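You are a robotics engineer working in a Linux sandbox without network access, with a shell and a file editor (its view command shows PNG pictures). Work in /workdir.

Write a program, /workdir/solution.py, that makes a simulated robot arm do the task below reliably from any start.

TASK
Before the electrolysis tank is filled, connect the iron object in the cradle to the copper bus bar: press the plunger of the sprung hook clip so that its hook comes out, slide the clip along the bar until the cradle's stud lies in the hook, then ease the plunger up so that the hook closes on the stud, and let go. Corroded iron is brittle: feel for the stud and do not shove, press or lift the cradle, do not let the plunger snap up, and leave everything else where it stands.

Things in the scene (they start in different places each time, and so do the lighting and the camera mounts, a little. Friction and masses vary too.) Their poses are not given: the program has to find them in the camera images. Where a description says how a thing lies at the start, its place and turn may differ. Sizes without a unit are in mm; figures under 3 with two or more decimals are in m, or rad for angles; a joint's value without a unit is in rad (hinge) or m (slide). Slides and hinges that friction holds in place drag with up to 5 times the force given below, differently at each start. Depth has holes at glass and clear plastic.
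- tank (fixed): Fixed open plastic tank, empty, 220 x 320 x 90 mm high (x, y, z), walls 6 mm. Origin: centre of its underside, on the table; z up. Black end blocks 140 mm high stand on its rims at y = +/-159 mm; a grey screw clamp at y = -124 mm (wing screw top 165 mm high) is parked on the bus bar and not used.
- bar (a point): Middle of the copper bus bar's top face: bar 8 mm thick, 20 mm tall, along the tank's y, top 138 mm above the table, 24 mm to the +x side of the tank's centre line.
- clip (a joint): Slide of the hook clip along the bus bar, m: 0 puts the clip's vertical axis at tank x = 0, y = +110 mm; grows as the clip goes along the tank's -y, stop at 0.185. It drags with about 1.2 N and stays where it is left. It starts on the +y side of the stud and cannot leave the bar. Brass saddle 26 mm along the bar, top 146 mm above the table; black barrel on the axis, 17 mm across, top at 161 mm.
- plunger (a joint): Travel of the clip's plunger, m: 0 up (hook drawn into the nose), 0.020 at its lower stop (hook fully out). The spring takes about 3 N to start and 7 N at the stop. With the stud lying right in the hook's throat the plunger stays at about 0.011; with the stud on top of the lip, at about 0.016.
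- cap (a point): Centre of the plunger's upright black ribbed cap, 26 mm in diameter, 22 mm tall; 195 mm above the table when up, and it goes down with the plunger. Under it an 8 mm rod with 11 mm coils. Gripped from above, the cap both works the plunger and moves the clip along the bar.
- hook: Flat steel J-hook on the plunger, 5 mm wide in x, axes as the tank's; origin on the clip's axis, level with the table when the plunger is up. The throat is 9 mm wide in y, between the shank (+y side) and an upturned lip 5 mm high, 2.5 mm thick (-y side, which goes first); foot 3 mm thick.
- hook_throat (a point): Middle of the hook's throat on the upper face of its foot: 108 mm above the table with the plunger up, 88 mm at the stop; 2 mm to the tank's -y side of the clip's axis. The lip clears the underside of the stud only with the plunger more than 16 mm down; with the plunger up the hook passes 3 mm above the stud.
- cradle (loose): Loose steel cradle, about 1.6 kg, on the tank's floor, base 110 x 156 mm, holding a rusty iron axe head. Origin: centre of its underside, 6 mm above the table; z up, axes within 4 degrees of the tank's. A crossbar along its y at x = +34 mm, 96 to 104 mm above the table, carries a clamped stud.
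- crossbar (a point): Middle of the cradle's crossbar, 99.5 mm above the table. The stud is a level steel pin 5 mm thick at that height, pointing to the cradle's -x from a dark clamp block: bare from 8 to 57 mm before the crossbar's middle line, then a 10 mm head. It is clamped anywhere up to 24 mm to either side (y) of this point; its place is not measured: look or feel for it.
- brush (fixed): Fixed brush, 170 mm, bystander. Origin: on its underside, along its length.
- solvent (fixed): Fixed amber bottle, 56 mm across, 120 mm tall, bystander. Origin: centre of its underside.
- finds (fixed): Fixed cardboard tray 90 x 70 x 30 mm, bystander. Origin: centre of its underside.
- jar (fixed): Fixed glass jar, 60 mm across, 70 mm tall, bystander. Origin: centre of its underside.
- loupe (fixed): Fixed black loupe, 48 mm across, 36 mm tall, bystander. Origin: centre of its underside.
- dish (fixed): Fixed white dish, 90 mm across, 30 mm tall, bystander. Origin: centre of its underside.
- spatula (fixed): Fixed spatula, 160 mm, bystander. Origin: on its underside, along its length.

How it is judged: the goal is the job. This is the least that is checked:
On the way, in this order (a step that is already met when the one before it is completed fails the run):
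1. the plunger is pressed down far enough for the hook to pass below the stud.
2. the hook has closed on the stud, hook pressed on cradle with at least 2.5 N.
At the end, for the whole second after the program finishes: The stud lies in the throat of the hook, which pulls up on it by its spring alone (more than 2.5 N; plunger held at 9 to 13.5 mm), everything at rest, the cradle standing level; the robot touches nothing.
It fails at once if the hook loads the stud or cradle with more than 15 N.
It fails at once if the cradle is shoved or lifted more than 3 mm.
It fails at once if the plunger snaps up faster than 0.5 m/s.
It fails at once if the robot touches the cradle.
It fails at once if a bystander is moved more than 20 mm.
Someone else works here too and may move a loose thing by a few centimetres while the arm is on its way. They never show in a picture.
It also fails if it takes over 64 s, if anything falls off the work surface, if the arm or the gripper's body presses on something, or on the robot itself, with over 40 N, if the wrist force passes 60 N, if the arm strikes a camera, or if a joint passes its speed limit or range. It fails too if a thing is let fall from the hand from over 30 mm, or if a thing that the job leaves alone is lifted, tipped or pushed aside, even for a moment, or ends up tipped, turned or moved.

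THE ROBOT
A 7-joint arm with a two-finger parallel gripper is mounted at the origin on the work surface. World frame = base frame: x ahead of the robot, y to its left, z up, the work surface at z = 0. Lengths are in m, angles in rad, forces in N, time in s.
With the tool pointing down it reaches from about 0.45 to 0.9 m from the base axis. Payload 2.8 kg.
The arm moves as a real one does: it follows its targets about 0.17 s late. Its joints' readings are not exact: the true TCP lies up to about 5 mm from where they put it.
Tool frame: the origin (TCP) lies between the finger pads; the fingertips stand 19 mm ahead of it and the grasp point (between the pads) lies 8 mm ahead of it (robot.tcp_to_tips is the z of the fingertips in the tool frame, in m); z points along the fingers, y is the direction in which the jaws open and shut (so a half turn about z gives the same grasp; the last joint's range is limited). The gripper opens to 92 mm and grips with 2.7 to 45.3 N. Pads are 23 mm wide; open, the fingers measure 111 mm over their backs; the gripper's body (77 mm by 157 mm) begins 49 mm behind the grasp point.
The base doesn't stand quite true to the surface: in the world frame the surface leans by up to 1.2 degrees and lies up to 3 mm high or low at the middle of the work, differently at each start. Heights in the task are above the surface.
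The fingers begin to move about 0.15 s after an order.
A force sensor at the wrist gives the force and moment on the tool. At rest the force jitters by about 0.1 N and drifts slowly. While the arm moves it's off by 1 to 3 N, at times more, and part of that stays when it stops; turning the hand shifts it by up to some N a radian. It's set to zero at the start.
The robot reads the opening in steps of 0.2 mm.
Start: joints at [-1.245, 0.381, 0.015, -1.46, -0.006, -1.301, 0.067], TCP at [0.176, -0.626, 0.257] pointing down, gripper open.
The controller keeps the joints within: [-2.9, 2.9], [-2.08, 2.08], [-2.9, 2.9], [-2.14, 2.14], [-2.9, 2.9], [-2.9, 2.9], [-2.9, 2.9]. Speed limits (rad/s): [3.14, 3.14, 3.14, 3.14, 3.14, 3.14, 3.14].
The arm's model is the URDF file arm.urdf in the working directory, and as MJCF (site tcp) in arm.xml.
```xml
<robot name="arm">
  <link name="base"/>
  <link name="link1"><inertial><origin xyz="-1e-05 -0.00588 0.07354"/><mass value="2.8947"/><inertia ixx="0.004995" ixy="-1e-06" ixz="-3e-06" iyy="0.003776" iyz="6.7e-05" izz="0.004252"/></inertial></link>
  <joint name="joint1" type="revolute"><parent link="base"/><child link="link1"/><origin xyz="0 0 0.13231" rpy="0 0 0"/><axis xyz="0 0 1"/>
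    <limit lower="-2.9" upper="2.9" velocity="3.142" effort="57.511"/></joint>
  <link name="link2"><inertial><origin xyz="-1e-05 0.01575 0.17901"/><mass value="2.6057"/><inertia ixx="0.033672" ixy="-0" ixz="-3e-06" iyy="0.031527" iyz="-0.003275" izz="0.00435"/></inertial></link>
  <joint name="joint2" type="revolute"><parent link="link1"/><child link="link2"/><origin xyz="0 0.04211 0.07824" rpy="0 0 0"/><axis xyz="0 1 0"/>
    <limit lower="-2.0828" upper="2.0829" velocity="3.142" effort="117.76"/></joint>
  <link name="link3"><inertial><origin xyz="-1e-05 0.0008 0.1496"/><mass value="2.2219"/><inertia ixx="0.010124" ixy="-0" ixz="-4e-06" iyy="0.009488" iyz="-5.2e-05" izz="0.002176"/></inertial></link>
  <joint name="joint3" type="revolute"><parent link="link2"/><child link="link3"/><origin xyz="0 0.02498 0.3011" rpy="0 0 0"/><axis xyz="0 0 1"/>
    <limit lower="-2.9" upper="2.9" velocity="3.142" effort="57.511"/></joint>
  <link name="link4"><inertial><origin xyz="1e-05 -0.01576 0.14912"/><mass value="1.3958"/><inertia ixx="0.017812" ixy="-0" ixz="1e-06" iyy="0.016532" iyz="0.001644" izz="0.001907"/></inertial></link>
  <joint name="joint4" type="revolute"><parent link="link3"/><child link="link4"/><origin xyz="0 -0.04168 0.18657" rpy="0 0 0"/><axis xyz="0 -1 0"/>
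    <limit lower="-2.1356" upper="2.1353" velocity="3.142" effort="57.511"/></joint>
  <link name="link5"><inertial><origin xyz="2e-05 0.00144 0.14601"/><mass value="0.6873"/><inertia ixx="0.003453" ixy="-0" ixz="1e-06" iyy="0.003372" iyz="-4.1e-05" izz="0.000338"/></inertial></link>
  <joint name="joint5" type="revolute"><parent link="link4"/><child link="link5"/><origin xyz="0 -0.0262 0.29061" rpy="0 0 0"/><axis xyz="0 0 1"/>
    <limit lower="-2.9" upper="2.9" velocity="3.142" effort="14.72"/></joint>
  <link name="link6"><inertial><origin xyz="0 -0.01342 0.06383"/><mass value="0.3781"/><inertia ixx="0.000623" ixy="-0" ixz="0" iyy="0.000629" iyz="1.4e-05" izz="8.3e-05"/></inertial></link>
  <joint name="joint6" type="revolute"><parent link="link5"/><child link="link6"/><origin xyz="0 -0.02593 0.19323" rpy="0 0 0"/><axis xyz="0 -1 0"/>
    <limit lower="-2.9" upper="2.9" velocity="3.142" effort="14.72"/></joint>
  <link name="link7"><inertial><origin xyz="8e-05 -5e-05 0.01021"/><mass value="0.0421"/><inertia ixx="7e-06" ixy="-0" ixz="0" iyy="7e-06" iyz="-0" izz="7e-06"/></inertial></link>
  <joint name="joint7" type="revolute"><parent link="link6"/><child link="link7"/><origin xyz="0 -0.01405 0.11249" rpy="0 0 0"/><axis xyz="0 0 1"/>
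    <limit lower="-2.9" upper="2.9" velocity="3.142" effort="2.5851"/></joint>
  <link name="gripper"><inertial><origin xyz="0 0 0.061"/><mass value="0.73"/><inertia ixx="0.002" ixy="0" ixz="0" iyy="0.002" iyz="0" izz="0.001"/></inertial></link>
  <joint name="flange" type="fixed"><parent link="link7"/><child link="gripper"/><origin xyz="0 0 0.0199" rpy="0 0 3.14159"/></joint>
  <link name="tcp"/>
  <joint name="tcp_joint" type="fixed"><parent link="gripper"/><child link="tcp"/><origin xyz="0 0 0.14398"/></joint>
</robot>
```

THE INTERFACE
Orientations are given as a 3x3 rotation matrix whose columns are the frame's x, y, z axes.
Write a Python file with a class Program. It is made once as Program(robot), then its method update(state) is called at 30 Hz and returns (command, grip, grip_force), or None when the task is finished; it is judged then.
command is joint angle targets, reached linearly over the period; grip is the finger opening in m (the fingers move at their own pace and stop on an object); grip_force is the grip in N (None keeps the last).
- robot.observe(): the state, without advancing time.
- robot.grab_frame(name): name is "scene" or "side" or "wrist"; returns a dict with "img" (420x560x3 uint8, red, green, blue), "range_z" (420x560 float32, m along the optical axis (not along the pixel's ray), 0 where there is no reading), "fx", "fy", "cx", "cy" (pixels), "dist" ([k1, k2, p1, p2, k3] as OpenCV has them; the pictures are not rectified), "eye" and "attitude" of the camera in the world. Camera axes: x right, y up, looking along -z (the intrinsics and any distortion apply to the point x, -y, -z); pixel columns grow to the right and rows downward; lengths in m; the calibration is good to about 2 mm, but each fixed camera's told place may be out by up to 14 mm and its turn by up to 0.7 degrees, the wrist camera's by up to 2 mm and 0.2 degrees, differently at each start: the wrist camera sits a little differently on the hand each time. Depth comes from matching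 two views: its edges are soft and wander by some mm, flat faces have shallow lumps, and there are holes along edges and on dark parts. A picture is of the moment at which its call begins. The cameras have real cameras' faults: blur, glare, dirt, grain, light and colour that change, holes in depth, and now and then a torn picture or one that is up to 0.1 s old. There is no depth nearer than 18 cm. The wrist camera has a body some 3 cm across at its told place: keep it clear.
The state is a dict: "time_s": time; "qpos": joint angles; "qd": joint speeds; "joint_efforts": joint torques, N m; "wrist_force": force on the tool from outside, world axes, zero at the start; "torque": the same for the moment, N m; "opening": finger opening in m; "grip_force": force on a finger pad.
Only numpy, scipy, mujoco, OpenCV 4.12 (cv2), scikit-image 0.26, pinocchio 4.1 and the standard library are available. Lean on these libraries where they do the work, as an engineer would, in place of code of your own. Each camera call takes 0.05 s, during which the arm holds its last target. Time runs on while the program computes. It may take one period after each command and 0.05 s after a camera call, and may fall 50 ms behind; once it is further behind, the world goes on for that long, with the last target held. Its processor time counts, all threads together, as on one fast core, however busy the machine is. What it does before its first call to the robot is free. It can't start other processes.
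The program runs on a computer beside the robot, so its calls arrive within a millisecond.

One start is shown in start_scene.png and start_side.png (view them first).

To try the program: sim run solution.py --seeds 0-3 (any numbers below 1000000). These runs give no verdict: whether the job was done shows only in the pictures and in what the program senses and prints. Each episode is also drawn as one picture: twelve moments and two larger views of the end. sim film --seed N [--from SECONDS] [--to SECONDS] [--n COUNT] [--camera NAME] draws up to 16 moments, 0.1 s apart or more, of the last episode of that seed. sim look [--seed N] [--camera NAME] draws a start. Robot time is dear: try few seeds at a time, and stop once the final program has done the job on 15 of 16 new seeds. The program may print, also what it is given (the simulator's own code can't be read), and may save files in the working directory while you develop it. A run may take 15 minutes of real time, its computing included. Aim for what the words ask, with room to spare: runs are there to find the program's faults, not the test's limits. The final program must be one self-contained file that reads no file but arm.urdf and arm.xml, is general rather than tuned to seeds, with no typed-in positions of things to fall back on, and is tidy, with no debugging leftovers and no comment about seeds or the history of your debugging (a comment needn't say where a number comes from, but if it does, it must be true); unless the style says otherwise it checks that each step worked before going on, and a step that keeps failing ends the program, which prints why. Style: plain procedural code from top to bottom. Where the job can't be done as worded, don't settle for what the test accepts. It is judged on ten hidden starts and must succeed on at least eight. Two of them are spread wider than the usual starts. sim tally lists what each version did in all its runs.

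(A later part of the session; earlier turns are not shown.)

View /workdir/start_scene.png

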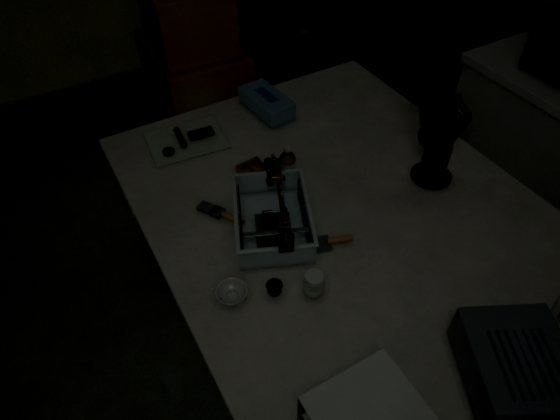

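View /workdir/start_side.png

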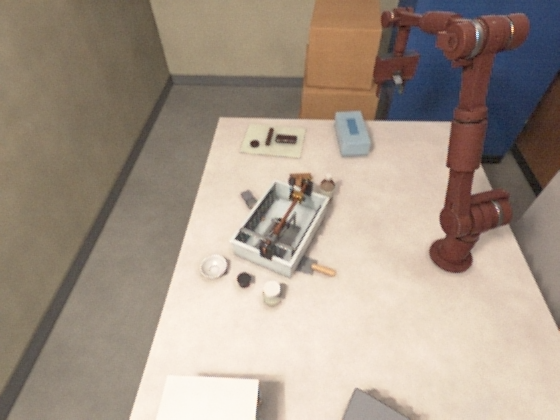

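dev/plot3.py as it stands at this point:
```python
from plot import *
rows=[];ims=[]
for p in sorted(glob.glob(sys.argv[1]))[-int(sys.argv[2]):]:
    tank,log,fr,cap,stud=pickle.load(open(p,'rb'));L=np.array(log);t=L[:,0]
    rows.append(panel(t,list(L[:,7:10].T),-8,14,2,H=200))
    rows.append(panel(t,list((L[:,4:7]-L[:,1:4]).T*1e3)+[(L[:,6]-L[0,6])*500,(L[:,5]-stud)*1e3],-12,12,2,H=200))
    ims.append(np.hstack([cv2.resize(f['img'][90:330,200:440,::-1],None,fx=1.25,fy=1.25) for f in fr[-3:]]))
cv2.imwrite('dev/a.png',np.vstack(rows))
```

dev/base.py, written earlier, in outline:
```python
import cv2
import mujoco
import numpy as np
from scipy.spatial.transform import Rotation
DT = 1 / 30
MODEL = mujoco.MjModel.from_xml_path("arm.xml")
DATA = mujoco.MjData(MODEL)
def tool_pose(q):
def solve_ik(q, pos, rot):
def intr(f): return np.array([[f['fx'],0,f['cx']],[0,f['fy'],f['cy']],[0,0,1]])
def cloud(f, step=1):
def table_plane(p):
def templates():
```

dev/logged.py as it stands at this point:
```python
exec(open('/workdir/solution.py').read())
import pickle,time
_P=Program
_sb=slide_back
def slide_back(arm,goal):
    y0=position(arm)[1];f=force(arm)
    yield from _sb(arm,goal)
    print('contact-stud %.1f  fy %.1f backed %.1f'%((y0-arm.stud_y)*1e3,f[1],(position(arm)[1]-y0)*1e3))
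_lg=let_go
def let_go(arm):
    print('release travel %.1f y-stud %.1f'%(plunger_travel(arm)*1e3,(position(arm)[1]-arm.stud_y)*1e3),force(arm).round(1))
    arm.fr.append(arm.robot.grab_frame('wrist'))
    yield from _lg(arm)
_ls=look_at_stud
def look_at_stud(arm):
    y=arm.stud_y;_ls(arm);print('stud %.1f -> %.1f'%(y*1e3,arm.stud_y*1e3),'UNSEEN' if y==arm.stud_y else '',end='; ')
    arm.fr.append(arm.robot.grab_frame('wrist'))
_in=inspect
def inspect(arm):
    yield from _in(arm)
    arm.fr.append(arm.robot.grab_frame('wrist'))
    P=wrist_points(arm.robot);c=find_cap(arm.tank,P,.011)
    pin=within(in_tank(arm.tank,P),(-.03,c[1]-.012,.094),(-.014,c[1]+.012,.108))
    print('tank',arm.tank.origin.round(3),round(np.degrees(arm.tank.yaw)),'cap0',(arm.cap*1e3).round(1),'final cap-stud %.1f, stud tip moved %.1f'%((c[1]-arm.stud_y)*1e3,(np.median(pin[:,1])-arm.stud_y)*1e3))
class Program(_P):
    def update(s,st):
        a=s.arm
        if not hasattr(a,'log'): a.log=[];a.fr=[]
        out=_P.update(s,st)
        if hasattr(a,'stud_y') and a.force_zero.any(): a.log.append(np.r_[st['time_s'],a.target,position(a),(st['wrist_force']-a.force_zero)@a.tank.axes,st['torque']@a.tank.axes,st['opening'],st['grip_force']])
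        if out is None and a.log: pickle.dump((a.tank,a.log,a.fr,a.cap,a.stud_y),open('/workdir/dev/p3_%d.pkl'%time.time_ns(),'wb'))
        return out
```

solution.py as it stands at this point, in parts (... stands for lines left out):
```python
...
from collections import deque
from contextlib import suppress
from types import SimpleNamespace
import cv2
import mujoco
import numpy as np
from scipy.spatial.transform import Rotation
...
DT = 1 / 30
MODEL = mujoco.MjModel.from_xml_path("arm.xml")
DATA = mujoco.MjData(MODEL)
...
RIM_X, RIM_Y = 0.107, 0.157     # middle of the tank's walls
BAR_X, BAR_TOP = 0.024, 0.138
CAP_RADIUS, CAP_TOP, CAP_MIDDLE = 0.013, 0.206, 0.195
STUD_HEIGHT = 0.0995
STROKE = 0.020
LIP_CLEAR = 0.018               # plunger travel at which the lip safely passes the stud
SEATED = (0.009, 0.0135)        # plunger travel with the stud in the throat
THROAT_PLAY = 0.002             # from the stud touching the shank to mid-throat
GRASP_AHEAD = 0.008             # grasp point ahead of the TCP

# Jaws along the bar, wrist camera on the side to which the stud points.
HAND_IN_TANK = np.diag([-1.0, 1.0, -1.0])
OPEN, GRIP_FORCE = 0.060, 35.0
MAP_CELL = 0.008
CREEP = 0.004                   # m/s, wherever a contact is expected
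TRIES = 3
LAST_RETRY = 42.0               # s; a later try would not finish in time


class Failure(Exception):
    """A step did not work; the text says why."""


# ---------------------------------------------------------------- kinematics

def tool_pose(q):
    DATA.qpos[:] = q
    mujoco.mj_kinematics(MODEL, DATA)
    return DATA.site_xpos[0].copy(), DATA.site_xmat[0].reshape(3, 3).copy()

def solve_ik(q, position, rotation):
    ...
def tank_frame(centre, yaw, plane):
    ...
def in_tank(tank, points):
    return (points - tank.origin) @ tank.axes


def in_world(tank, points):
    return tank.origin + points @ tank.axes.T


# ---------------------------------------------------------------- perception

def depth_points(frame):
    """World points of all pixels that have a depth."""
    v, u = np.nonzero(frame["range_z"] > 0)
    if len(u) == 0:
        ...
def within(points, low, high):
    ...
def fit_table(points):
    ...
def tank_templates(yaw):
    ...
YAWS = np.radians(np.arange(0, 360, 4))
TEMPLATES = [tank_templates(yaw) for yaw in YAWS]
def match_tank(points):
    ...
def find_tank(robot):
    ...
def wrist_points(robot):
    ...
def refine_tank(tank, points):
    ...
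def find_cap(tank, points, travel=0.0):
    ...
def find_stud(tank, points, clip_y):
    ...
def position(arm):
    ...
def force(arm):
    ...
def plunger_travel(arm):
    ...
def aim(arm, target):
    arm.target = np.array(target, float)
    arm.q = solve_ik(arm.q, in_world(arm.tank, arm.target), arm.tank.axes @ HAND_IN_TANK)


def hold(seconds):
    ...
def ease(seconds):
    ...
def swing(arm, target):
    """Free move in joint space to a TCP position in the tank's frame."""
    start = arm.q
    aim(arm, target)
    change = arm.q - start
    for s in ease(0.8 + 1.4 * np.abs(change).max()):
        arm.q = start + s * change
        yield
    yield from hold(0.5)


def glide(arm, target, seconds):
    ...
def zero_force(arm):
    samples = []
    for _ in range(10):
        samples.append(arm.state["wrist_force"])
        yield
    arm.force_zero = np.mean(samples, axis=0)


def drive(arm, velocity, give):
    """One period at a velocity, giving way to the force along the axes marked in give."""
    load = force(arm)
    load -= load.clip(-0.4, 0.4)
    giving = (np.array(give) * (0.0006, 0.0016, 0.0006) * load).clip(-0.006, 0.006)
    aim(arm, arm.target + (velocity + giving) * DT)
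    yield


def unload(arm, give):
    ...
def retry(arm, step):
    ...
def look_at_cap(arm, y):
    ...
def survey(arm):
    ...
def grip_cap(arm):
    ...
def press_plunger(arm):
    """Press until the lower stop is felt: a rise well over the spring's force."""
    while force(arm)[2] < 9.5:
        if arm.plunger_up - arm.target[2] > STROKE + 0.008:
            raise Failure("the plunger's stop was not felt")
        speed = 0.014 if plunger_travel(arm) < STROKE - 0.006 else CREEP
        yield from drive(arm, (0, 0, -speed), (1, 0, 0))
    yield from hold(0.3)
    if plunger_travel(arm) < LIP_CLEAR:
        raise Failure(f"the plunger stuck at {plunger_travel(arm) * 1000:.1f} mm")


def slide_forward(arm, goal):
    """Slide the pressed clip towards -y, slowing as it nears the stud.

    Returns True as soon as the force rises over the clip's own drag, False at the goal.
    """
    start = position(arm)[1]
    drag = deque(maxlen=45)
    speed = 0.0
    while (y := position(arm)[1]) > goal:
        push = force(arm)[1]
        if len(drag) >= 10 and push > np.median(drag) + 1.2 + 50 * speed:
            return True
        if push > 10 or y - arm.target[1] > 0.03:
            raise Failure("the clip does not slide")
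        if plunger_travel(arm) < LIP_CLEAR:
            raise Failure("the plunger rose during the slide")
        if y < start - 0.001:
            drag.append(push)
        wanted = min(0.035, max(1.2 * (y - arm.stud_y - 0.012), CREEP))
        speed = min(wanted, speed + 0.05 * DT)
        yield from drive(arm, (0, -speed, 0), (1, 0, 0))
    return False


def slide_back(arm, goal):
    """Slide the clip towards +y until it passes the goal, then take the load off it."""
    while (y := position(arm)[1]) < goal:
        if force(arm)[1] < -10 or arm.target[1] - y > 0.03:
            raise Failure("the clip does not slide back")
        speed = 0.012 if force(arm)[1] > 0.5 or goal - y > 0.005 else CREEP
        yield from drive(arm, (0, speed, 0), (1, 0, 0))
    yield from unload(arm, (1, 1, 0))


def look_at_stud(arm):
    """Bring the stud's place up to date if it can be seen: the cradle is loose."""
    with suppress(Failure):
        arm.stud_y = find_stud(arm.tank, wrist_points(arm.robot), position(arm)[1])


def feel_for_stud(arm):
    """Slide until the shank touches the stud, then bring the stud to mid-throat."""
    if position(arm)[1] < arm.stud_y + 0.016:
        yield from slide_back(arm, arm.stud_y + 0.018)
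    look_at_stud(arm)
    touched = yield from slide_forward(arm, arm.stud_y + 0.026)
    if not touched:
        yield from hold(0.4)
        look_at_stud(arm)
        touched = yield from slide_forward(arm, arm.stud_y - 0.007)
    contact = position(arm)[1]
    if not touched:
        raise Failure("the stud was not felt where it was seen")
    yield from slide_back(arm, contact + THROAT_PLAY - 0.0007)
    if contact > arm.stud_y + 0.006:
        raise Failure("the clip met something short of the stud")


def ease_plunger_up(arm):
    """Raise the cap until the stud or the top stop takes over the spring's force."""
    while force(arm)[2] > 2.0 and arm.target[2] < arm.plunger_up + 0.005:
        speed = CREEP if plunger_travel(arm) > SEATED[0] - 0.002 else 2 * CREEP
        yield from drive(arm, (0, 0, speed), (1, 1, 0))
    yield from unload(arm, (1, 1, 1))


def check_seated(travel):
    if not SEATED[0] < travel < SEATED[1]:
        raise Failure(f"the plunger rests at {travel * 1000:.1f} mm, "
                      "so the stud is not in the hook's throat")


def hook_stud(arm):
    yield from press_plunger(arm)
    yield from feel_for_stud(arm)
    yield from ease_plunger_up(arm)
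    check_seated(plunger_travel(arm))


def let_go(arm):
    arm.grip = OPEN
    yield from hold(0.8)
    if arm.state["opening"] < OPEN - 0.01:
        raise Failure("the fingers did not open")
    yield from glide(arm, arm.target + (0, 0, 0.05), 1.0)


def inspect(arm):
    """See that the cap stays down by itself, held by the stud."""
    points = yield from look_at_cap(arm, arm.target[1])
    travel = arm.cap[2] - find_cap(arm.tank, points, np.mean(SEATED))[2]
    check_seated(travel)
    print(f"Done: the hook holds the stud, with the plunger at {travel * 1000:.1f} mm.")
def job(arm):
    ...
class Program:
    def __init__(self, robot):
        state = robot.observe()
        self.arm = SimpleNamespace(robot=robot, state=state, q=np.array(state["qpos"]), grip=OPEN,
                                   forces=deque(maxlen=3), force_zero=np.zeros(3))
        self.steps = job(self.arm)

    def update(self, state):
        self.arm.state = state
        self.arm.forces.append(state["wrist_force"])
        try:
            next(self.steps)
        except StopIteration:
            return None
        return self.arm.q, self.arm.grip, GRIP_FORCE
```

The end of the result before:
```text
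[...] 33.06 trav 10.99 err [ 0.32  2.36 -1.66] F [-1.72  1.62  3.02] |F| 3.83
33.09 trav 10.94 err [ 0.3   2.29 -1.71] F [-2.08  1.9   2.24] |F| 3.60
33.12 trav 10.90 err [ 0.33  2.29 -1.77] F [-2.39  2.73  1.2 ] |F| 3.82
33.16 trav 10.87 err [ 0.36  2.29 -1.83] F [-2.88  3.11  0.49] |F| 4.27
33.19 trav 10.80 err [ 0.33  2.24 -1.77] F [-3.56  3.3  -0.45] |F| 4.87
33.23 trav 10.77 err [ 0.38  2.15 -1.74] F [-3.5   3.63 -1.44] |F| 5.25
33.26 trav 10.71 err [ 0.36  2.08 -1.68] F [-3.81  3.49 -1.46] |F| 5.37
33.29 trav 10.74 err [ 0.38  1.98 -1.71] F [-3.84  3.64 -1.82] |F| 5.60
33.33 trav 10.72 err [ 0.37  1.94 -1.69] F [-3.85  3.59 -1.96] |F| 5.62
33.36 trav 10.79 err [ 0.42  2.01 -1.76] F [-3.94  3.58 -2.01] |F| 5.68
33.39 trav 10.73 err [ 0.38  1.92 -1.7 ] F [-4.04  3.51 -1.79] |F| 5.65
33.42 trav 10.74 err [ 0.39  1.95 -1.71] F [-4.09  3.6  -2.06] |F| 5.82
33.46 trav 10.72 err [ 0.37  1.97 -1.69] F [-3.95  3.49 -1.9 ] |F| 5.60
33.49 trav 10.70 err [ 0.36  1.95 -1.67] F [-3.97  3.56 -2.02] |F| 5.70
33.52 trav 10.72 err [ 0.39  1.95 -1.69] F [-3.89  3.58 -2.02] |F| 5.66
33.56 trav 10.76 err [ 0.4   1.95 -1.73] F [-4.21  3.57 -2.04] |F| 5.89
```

```bash
cd /workdir; python3 - <<'E'
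s=open('solution.py').read()
def between(a,b,new):
    global s
    i=s.index(a);j=s.index(b,i);s=s[:i]+new+s[j:]
def rep(a,b):
    global s
    assert a in s,a
    s=s.replace(a,b)
rep("arm.target), arm.tank.axes @ HAND_IN_TANK)","arm.target), arm.rotation)")
rep("""    start = arm.q
    aim(arm, target)""","""    start = arm.q
    arm.rotation = arm.tank.axes @ HAND_IN_TANK
    aim(arm, target)""")
between("def drive(","# ------------------",'''def drive(arm, speed_y, speed_z):
    """One period of motion with the cap in hand, giving way across the bar."""
    across = force(arm)[0]
    speed_x = np.clip(0.0006 * (across - np.clip(across, -0.4, 0.4)), -0.005, 0.005)
    aim(arm, arm.target + np.array([speed_x, speed_y, speed_z]) * DT)
    yield


def stop_along(arm, axis, lead=0.0):
    """Bring the target back to where the hand is along one axis, plus a lead."""
    target = arm.target.copy()
    target[axis] = position(arm)[axis] + lead
    aim(arm, target)


def relax(arm):
    """Aim at the measured pose, shifted a little the way the outside force pushes."""
    arm.q = np.array(arm.state["qpos"])
    arm.rotation = tool_pose(arm.q)[1]
    aim(arm, position(arm) + GIVE * force(arm))


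def unload(arm):
    """Let the arm's stored load out, so that the hand does not spring when it opens."""
    calm = 0
    for _ in range(round(2.5 / DT)):
        calm = calm + 1 if np.abs(force(arm)).max() < 0.6 else 0
        if calm >= 8:
            return
        relax(arm)
        yield


''')
rep("TRIES = 3\n","GIVE = np.array([0.0002, 0.0004, 0.0002])   # m/N, in tank axes\nTRIES = 3\n")
rep("drive(arm, (0, 0, -speed), (1, 0, 0))\n","drive(arm, 0, -speed)\n    stop_along(arm, 2, lead=-0.0008)\n")
rep("drive(arm, (0, -speed, 0), (1, 0, 0))","drive(arm, -speed, 0)")
between("def slide_back(","def look_at_stud",'''def slide_back(arm, goal):
    """Slide the clip towards +y until it passes the goal."""
    stop_along(arm, 1)
    while (y := position(arm)[1]) < goal:
        if force(arm)[1] < -10 or arm.target[1] - y > 0.03:
            raise Failure("the clip does not slide back")
        yield from drive(arm, 0.012 if goal - y > 0.005 else CREEP, 0)
    stop_along(arm, 1)
    yield from hold(0.3)


''')
between("def ease_plunger_up(","def check_seated",'''def ease_plunger_up(arm):
    """Raise the cap until the stud or the top stop takes over the spring's force.

    Under load the hand trails its target by some mm, and it catches up abruptly as the
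    load fades, which would pull on the stud. So that lead is dropped as soon as the hand
    hurries or the force falls.
    """
    stop_along(arm, 1)
    recent = deque(maxlen=5)
    while force(arm)[2] > 1.5 and arm.target[2] < arm.plunger_up + 0.006:
        travel, load = plunger_travel(arm), arm.forces[-1] @ arm.tank.axes[:, 2]
        recent.append((travel, load))
        earlier_travel, earlier_load = recent[0]
        hurries = earlier_travel - travel > 1.8 * CREEP * DT * (recent.maxlen - 1)
        if travel < LIP_CLEAR and (hurries or load < earlier_load - 0.8):
            relax(arm)
            yield
        else:
            yield from drive(arm, 0, CREEP)
    yield from unload(arm)


''')
open('solution.py','w').write(s)
s=open('dev/logged.py').read()
rep("class Program(_P):","""_wp=wrist_points
_rt=refine_tank
REF={}
_sw=swing
def swing(arm,t):
    yield from _sw(arm,t)
    if 'q' not in REF: REF['q']=arm.q.copy();REF['tank']=arm.tank;REF['a']=arm.robot.grab_frame('wrist')
_job=job
def job(arm):
    yield from _job(arm)
    print('job time %.1f'%arm.state['time_s'])
    L=np.array(arm.log);g=L[:,14]>5
    print('min fz %.1f max fz %.1f'%(L[g,9].min(),L[g,9].max()))
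    q0=arm.q
    for s in ease(1.3):
        arm.q=q0+s*(REF['q']-q0);yield
    yield from hold(.6)
    arm.fr+=[REF['a'],arm.robot.grab_frame('wrist')]
class Program(_P):""")
open('dev/logged.py','w').write(s)
E
sim run dev/logged.py --seeds 0-3; python3 dev/plot3.py 'dev/p3_*' 4
```

View /workdir/dev/a.png

```text
seed 0: ran (36.85 s, 1.22 s of it while the program computed)
  peaks (forces smoothed over 0.04 s; joint_speed as a share of its limit): {'wrist_N': 11.87, 'joint_speed': 0.31}
  printed:
    stud -1.5 -> 0.0 ; stud 0.0 -> -0.3 ; contact-stud -1.0  fy 7.4 backed 1.1
    release travel 11.2 y-stud 0.2 [-0.2  0.4  0.2]
    Done: the hook holds the stud, with the plunger at 11.1 mm.
    tank [0.544 0.059 0.003] 193 cap0 [  0.9  73.2 205.5] final cap-stud -1.0, stud tip moved -1.4
    job time 33.4
    min fz -1.5 max fz 11.9
seed 1: ran (38.38 s, 1.38 s of it while the program computed)
  peaks (forces smoothed over 0.04 s; joint_speed as a share of its limit): {'wrist_N': 12.56, 'joint_speed': 0.29}
  printed:
    stud -56.2 -> -54.8 ; stud -54.8 -> -55.8 ; contact-stud 1.1  fy 4.3 backed 1.4
    release travel 11.1 y-stud 2.5 [0.4 0.5 0.3]
    Done: the hook holds the stud, with the plunger at 11.1 mm.
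    tank [ 0.575  0.008 -0.001] 206 cap0 [  1.5  80.1 205.7] final cap-stud -0.2, stud tip moved -0.7
    job time 34.9
    min fz -1.1 max fz 12.3
seed 2: ran (35.98 s, 1.18 s of it while the program computed)
  peaks (forces smoothed over 0.04 s; joint_speed as a share of its limit): {'wrist_N': 13.04, 'joint_speed': 0.3}
  printed:
    stud -21.0 -> -20.7 ; stud -20.7 -> -20.4 ; contact-stud -0.4  fy 3.8 backed 1.5
    release travel 10.8 y-stud 1.1 [-0.3  0.2  0.2]
    Done: the hook holds the stud, with the plunger at 10.9 mm.
    tank [ 0.522  0.001 -0.005] 185 cap0 [ -0.3  90.2 206.9] final cap-stud 0.2, stud tip moved -0.2
    job time 32.5
    min fz -1.4 max fz 13.3
seed 3: ran (38.63 s, 1.4 s of it while the program computed)
  peaks (forces smoothed over 0.04 s; joint_speed as a share of its limit): {'wrist_N': 13.27, 'joint_speed': 0.31}
  printed:
    stud -55.1 -> -53.7 ; stud -53.7 -> -54.3 ; contact-stud -0.3  fy 5.0 backed 1.4
    release travel 11.4 y-stud 1.1 [-0.3  0.4 -0.1]
    Done: the hook holds the stud, with the plunger at 11.3 mm.
    tank [ 0.555  0.032 -0.004] 188 cap0 [  1.7  98.8 206.2] final cap-stud -0.5, stud tip moved -1.5
    job time 35.1
    min fz -1.6 max fz 12.9
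seed 0 drawn, picture: /workdir/pics/film_24_0.png
seed 1 drawn, picture: /workdir/pics/film_24_1.png
seed 2 drawn, picture: /workdir/pics/film_24_2.png
seed 3 drawn, picture: /workdir/pics/film_24_3.png
4 run
```

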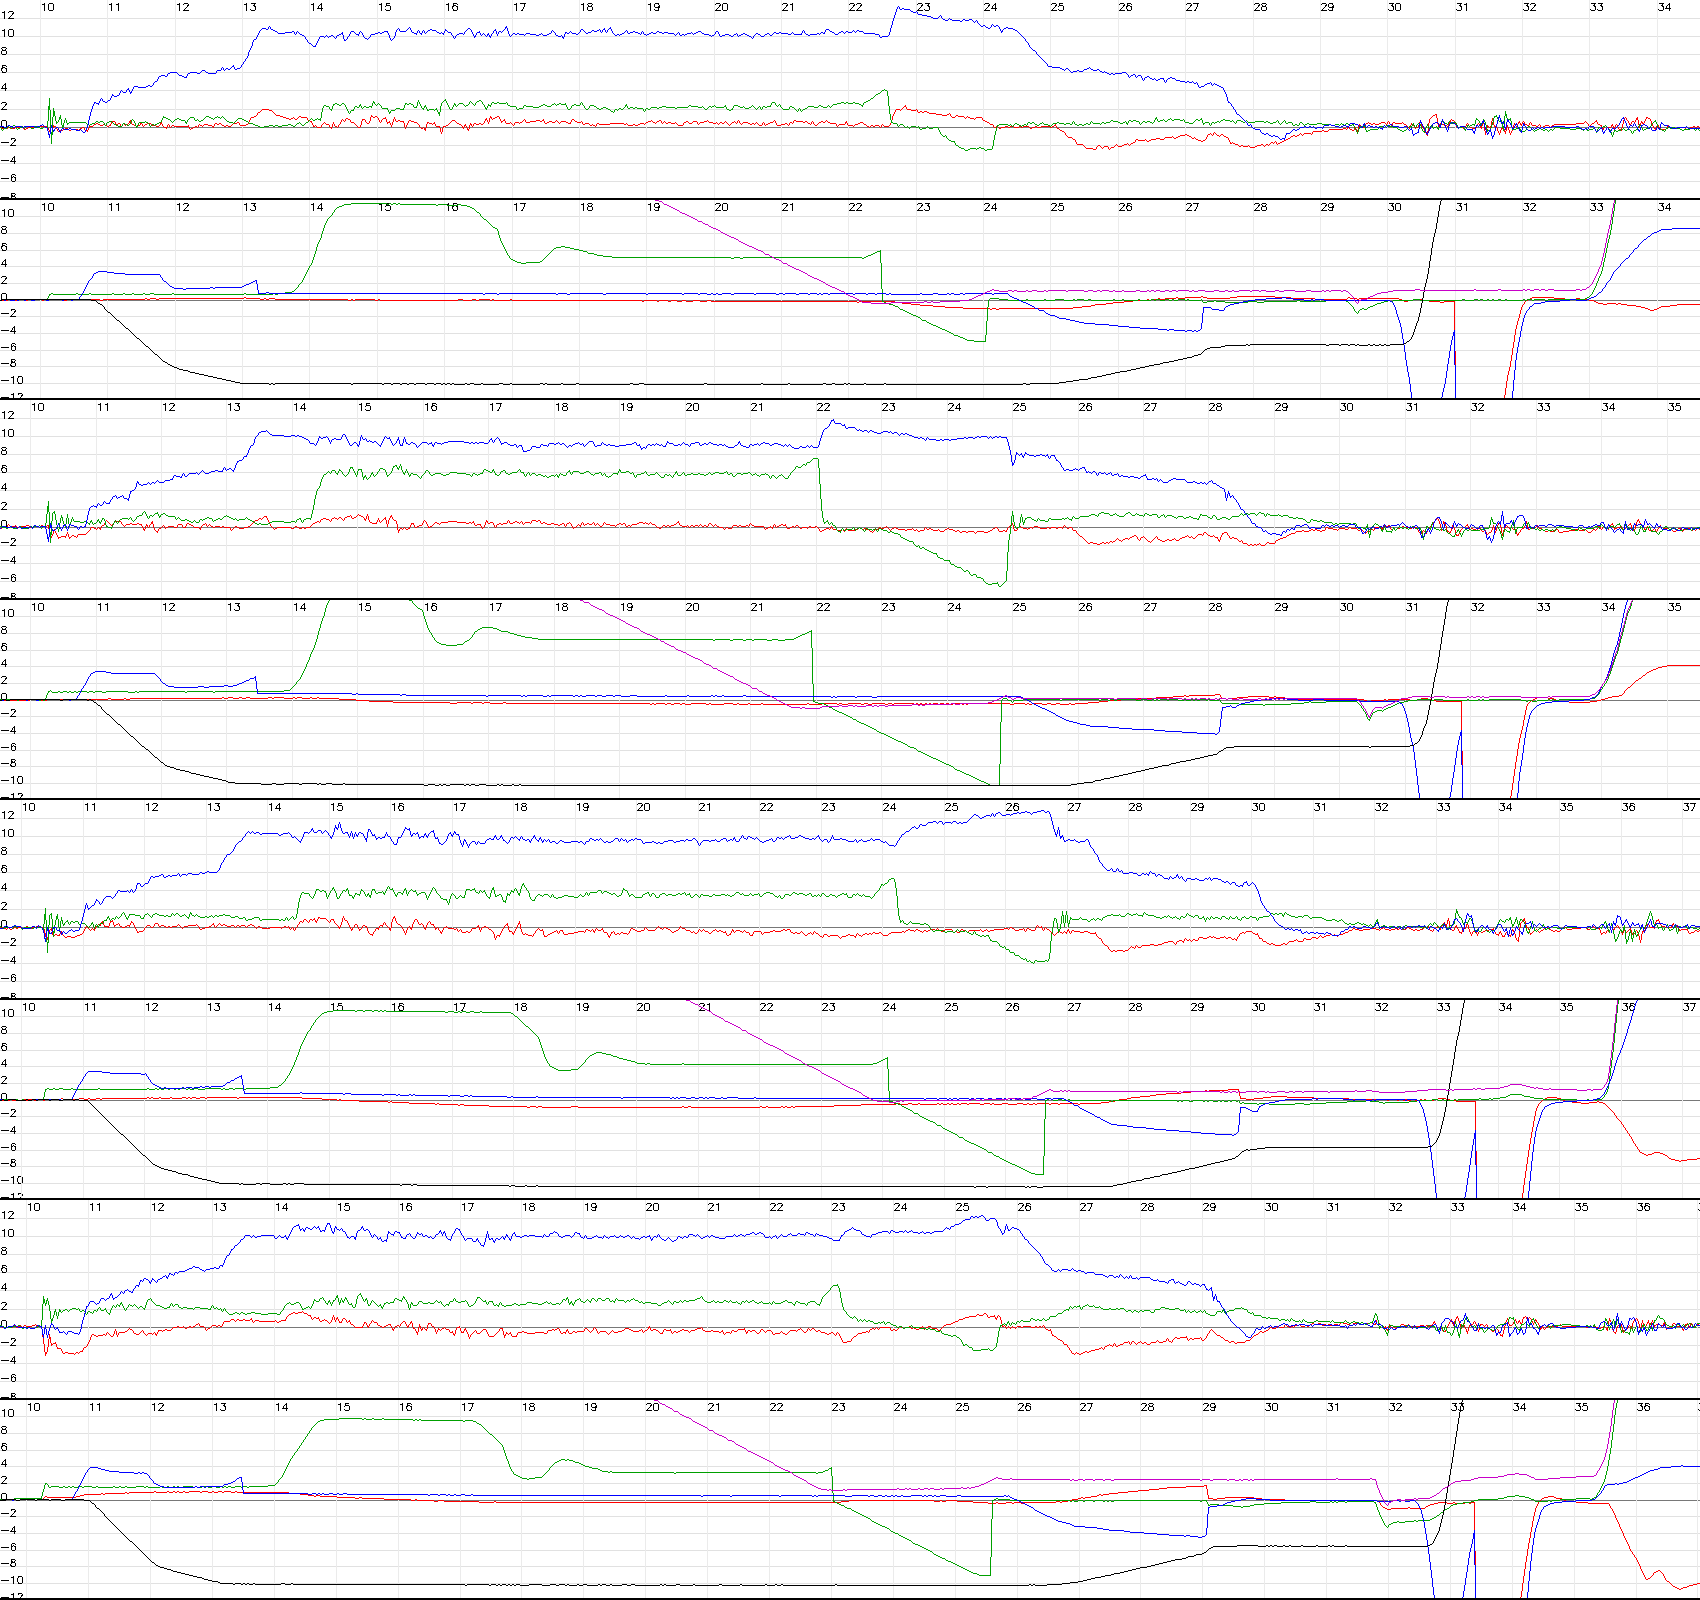

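```bash
cd /workdir; python3 - <<'E'
s=open('solution.py').read()
def rep(a,b):
    global s
    assert a in s,a
    s=s.replace(a,b)
rep("""    contact = position(arm)[1]
    if not touched:
        raise Failure("the stud was not felt where it was seen")
    yield from slide_back(arm, contact + THROAT_PLAY - 0.0007)
    if contact > arm.stud_y + 0.006:
        raise Failure("the clip met something short of the stud")
""","""    stop_along(arm, 1)
    yield from hold(0.4)
    contact = position(arm)[1]
    if not touched:
        raise Failure("the stud was not felt where it was seen")
    if contact > arm.stud_y + 0.006:
        raise Failure("the clip met something short of the stud")
    yield from slide_back(arm, contact + THROAT_PLAY - 0.0003)
""")
rep("""arm.stud_y + 0.016:
        yield from slide_back(arm, arm.stud_y + 0.018)""","""arm.stud_y + 0.022:
        yield from slide_back(arm, arm.stud_y + 0.024)""")
rep("y < start - 0.001:","y < start - 0.0015:")
rep("OPEN, GRIP_FORCE = 0.060, 35.0","OPEN = 0.060\nFIRM_GRIP, LIGHT_GRIP = 35.0, 4.0   # N")
rep("""def let_go(arm):
    arm.grip = OPEN
""",'''def let_go(arm):
    """Loosen the grip, open it and rise clear of the cap."""
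    for s in ease(0.8):
        arm.grip_force = FIRM_GRIP + s * (LIGHT_GRIP - FIRM_GRIP)
        relax(arm)
        yield
    yield from unload(arm)
    arm.grip = OPEN
''')
rep("""q=np.array(state["qpos"]), grip=OPEN,
""","""q=np.array(state["qpos"]),
                                   grip=OPEN, grip_force=FIRM_GRIP,
""")
rep("self.arm.grip, GRIP_FORCE","self.arm.grip, self.arm.grip_force")
open('solution.py','w').write(s)
s=open('dev/logged.py').read()
rep("""    arm.fr.append(arm.robot.grab_frame('wrist'))
    yield from _lg""","""    yield from _lg""")
open('dev/logged.py','w').write(s)
E
cat > dev/moved.py <<'E'
import sys,glob,pickle; sys.path.insert(0,'dev')
import numpy as np,cv2
from base import intr
def top(f,tank,h,xs,ys):
    X,Y=np.meshgrid(np.arange(*xs,.0005),np.arange(*ys,.0005),indexing='ij')
    P=tank.origin+np.stack([X,Y,X*0+h],-1).reshape(-1,3)@tank.axes.T
    c=(P-f['eye'])@f['attitude']*[1,-1,-1]
    uv=cv2.projectPoints(c,np.zeros(3),np.zeros(3),intr(f),f['dist'])[0].reshape(X.shape+(2,)).astype(np.float32)
    return cv2.remap(f['img'],uv,None,cv2.INTER_CUBIC)
def shift(a,b):
    g=lambda i:(lambda x:x-cv2.GaussianBlur(x,(0,0),5))(np.log(cv2.GaussianBlur(i.mean(2).astype(np.float32),(0,0),1.2)+8))
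    a,b=g(a),g(b);r=cv2.matchTemplate(b,a[14:-14,14:-14],cv2.TM_CCOEFF_NORMED);r=cv2.resize(r,None,fx=5,fy=5,interpolation=cv2.INTER_CUBIC)
    _,m,_,l=cv2.minMaxLoc(r);return (np.array(l[::-1])-72)*.1,m
ims=[]
for p in sorted(glob.glob('dev/p3_*'))[-int(sys.argv[1]):]:
    tank,log,fr,cap,stud=pickle.load(open(p,'rb'));a,b=fr[-2:]
    c,m=shift(*[top(f,tank,.03,(-.065,-.005),(-.11,.04)) for f in(a,b)])
    r,m2=shift(*[top(f,tank,.09,(-.125,-.07),(-.175,-.1)) for f in(a,b)])
    print('stud %.1f'%(stud*1e3),'cradle',c.round(1),round(m,2),'rim',r.round(1),round(m2,2),'net',(c-r).round(1))
    ims.append(cv2.resize(fr[-3]['img'][120:260,240:380,::-1],None,fx=2.5,fy=2.5,interpolation=cv2.INTER_CUBIC))
while len(ims)%4: ims.append(ims[0]*0)
cv2.imwrite('dev/b.png',np.vstack([np.hstack(ims[i:i+4]) for i in range(0,len(ims),4)]))
E
python3 dev/moved.py 4
sim run dev/logged.py --seeds 4-9 | grep -v drawn; python3 dev/plot3.py 'dev/p3_*' 6; python3 dev/moved.py 6
```

View /workdir/dev/a.png

```text
stud -20.4 cradle [ 0.  -0.2] 0.93 rim [0. 0.] 1.0 net [ 0.  -0.2]
stud -0.3 cradle [-0.1 -0.2] 0.96 rim [0.1 0.1] 1.0 net [-0.2 -0.3]
stud -54.3 cradle [0. 0.] 0.94 rim [0.  0.1] 0.99 net [ 0.  -0.1]
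stud -55.8 cradle [ 0.1 -0.1] 0.92 rim [0. 0.] 0.99 net [ 0.1 -0.1]
seed 4: ran (40.83 s, 1.28 s of it while the program computed)
  peaks (forces smoothed over 0.04 s; joint_speed as a share of its limit): {'wrist_N': 11.76, 'joint_speed': 0.3}
  printed:
    stud -36.6 -> -34.9 ; stud -34.9 -> -35.4 ; contact-stud -0.2  fy 2.9 backed 1.6
    release travel 11.2 y-stud 1.4 [-0.3  0.3 -0.1]
    Done: the hook holds the stud, with the plunger at 11.3 mm.
    tank [ 0.576  0.04  -0.001] 169 cap0 [  1.2  71.7 206.3] final cap-stud -0.5, stud tip moved -0.9
    job time 37.3
    min fz -0.7 max fz 11.2
seed 5: ran (41.03 s, 0.84 s of it while the program computed)
  peaks (forces smoothed over 0.04 s; joint_speed as a share of its limit): {'wrist_N': 11.59, 'joint_speed': 0.31}
  printed:
    stud -6.7 -> -4.8 ; stud -4.8 -> -5.4 ; contact-stud -0.8  fy 1.5 backed 1.8
    release travel 11.0 y-stud 0.9 [-0.5  0.5 -0.7]
    Done: the hook holds the stud, with the plunger at 11.1 mm.
    tank [ 0.648  0.008 -0.003] 152 cap0 [-1.000e-01  1.092e+02  2.057e+02] final cap-stud -0.0, stud tip moved -0.2
    job time 37.5
    min fz -1.7 max fz 10.9
seed 6: ran (38.6 s, 1.52 s of it while the program computed)
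  peaks (forces smoothed over 0.04 s; joint_speed as a share of its limit): {'wrist_N': 11.36, 'joint_speed': 0.28}
  printed:
    stud -48.7 -> -47.6 ; stud -47.6 -> -48.4 ; contact-stud -0.6  fy 0.4 backed 1.8
    release travel 11.1 y-stud 1.1 [-0.1  0.3 -0.4]
    Done: the hook holds the stud, with the plunger at 11.1 mm.
    tank [ 0.66  -0.083  0.001] 190 cap0 [  0.5  53.9 205.6] final cap-stud 0.4, stud tip moved -1.4
    job time 35.1
    min fz -1.8 max fz 10.6
seed 7: ran (39.9 s, 0.98 s of it while the program computed)
  peaks (forces smoothed over 0.04 s; joint_speed as a share of its limit): {'wrist_N': 14.56, 'joint_speed': 0.29}
  printed:
    stud -45.0 -> -43.4 ; stud -43.4 -> -43.6 ; contact-stud 0.2  fy 3.6 backed 1.5
    release travel 11.1 y-stud 1.2 [-0.4  0.5 -0.2]
    Done: the hook holds the stud, with the plunger at 11.1 mm.
    tank [ 0.521 -0.05  -0.002] 173 cap0 [  0.   96.1 206.1] final cap-stud -1.0, stud tip moved -2.4
    job time 36.4
    min fz -1.2 max fz 14.3
seed 8: ran (36.78 s, 0.89 s of it while the program computed)
  peaks (forces smoothed over 0.04 s; joint_speed as a share of its limit): {'wrist_N': 12.08, 'joint_speed': 0.32}
  printed:
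    stud -48.1 -> -48.0 ; stud -48.0 -> -48.2 ; contact-stud 0.7  fy 0.6 backed 2.0
    release travel 10.8 y-stud 2.7 [-0.4  0.2 -0. ]
    Done: the hook holds the stud, with the plunger at 10.9 mm.
    tank [ 0.53   0.121 -0.002] 213 cap0 [  0.6  50.7 206.1] final cap-stud 1.6, stud tip moved 0.9
    job time 33.3
    min fz -1.2 max fz 12.0
seed 9: ran (38.51 s, 0.86 s of it while the program computed)
  peaks (forces smoothed over 0.04 s; joint_speed as a share of its limit): {'wrist_N': 13.94, 'joint_speed': 0.32}
  printed:
    stud -12.9 -> -11.7 ; stud -11.7 -> -12.4 ; contact-stud -0.8  fy 0.2 backed 1.7
    release travel 11.0 y-stud 0.9 [-0.3  0.6 -0.3]
    Done: the hook holds the stud, with the plunger at 11.0 mm.
    tank [0.482 0.089 0.   ] 185 cap0 [ -0.3  82.3 205.3] final cap-stud -0.1, stud tip moved -0.3
    job time 35.0
    min fz -0.6 max fz 13.6
6 run
stud -5.4 cradle [-0.1 -0.2] 0.9 rim [-0.2  0. ] 0.97 net [ 0.1 -0.2]
stud -35.4 cradle [-0.1  0.1] 0.89 rim [0.1 0.1] 0.94 net [-0.2  0. ]
stud -48.4 cradle [-0.1  0. ] 0.81 rim [0.  0.1] 0.86 net [-0.1 -0.1]
stud -43.6 cradle [-0.1 -0.1] 0.95 rim [0.2 0.1] 1.0 net [-0.3 -0.2]
stud -48.2 cradle [0.1 0.2] 0.86 rim [-0.1 -0.2] 0.96 net [0.2 0.4]
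stud -12.4 cradle [ 0.  -0.1] 0.92 rim [ 0.6 -0.3] 0.9 net [-0.6  0.2]
```

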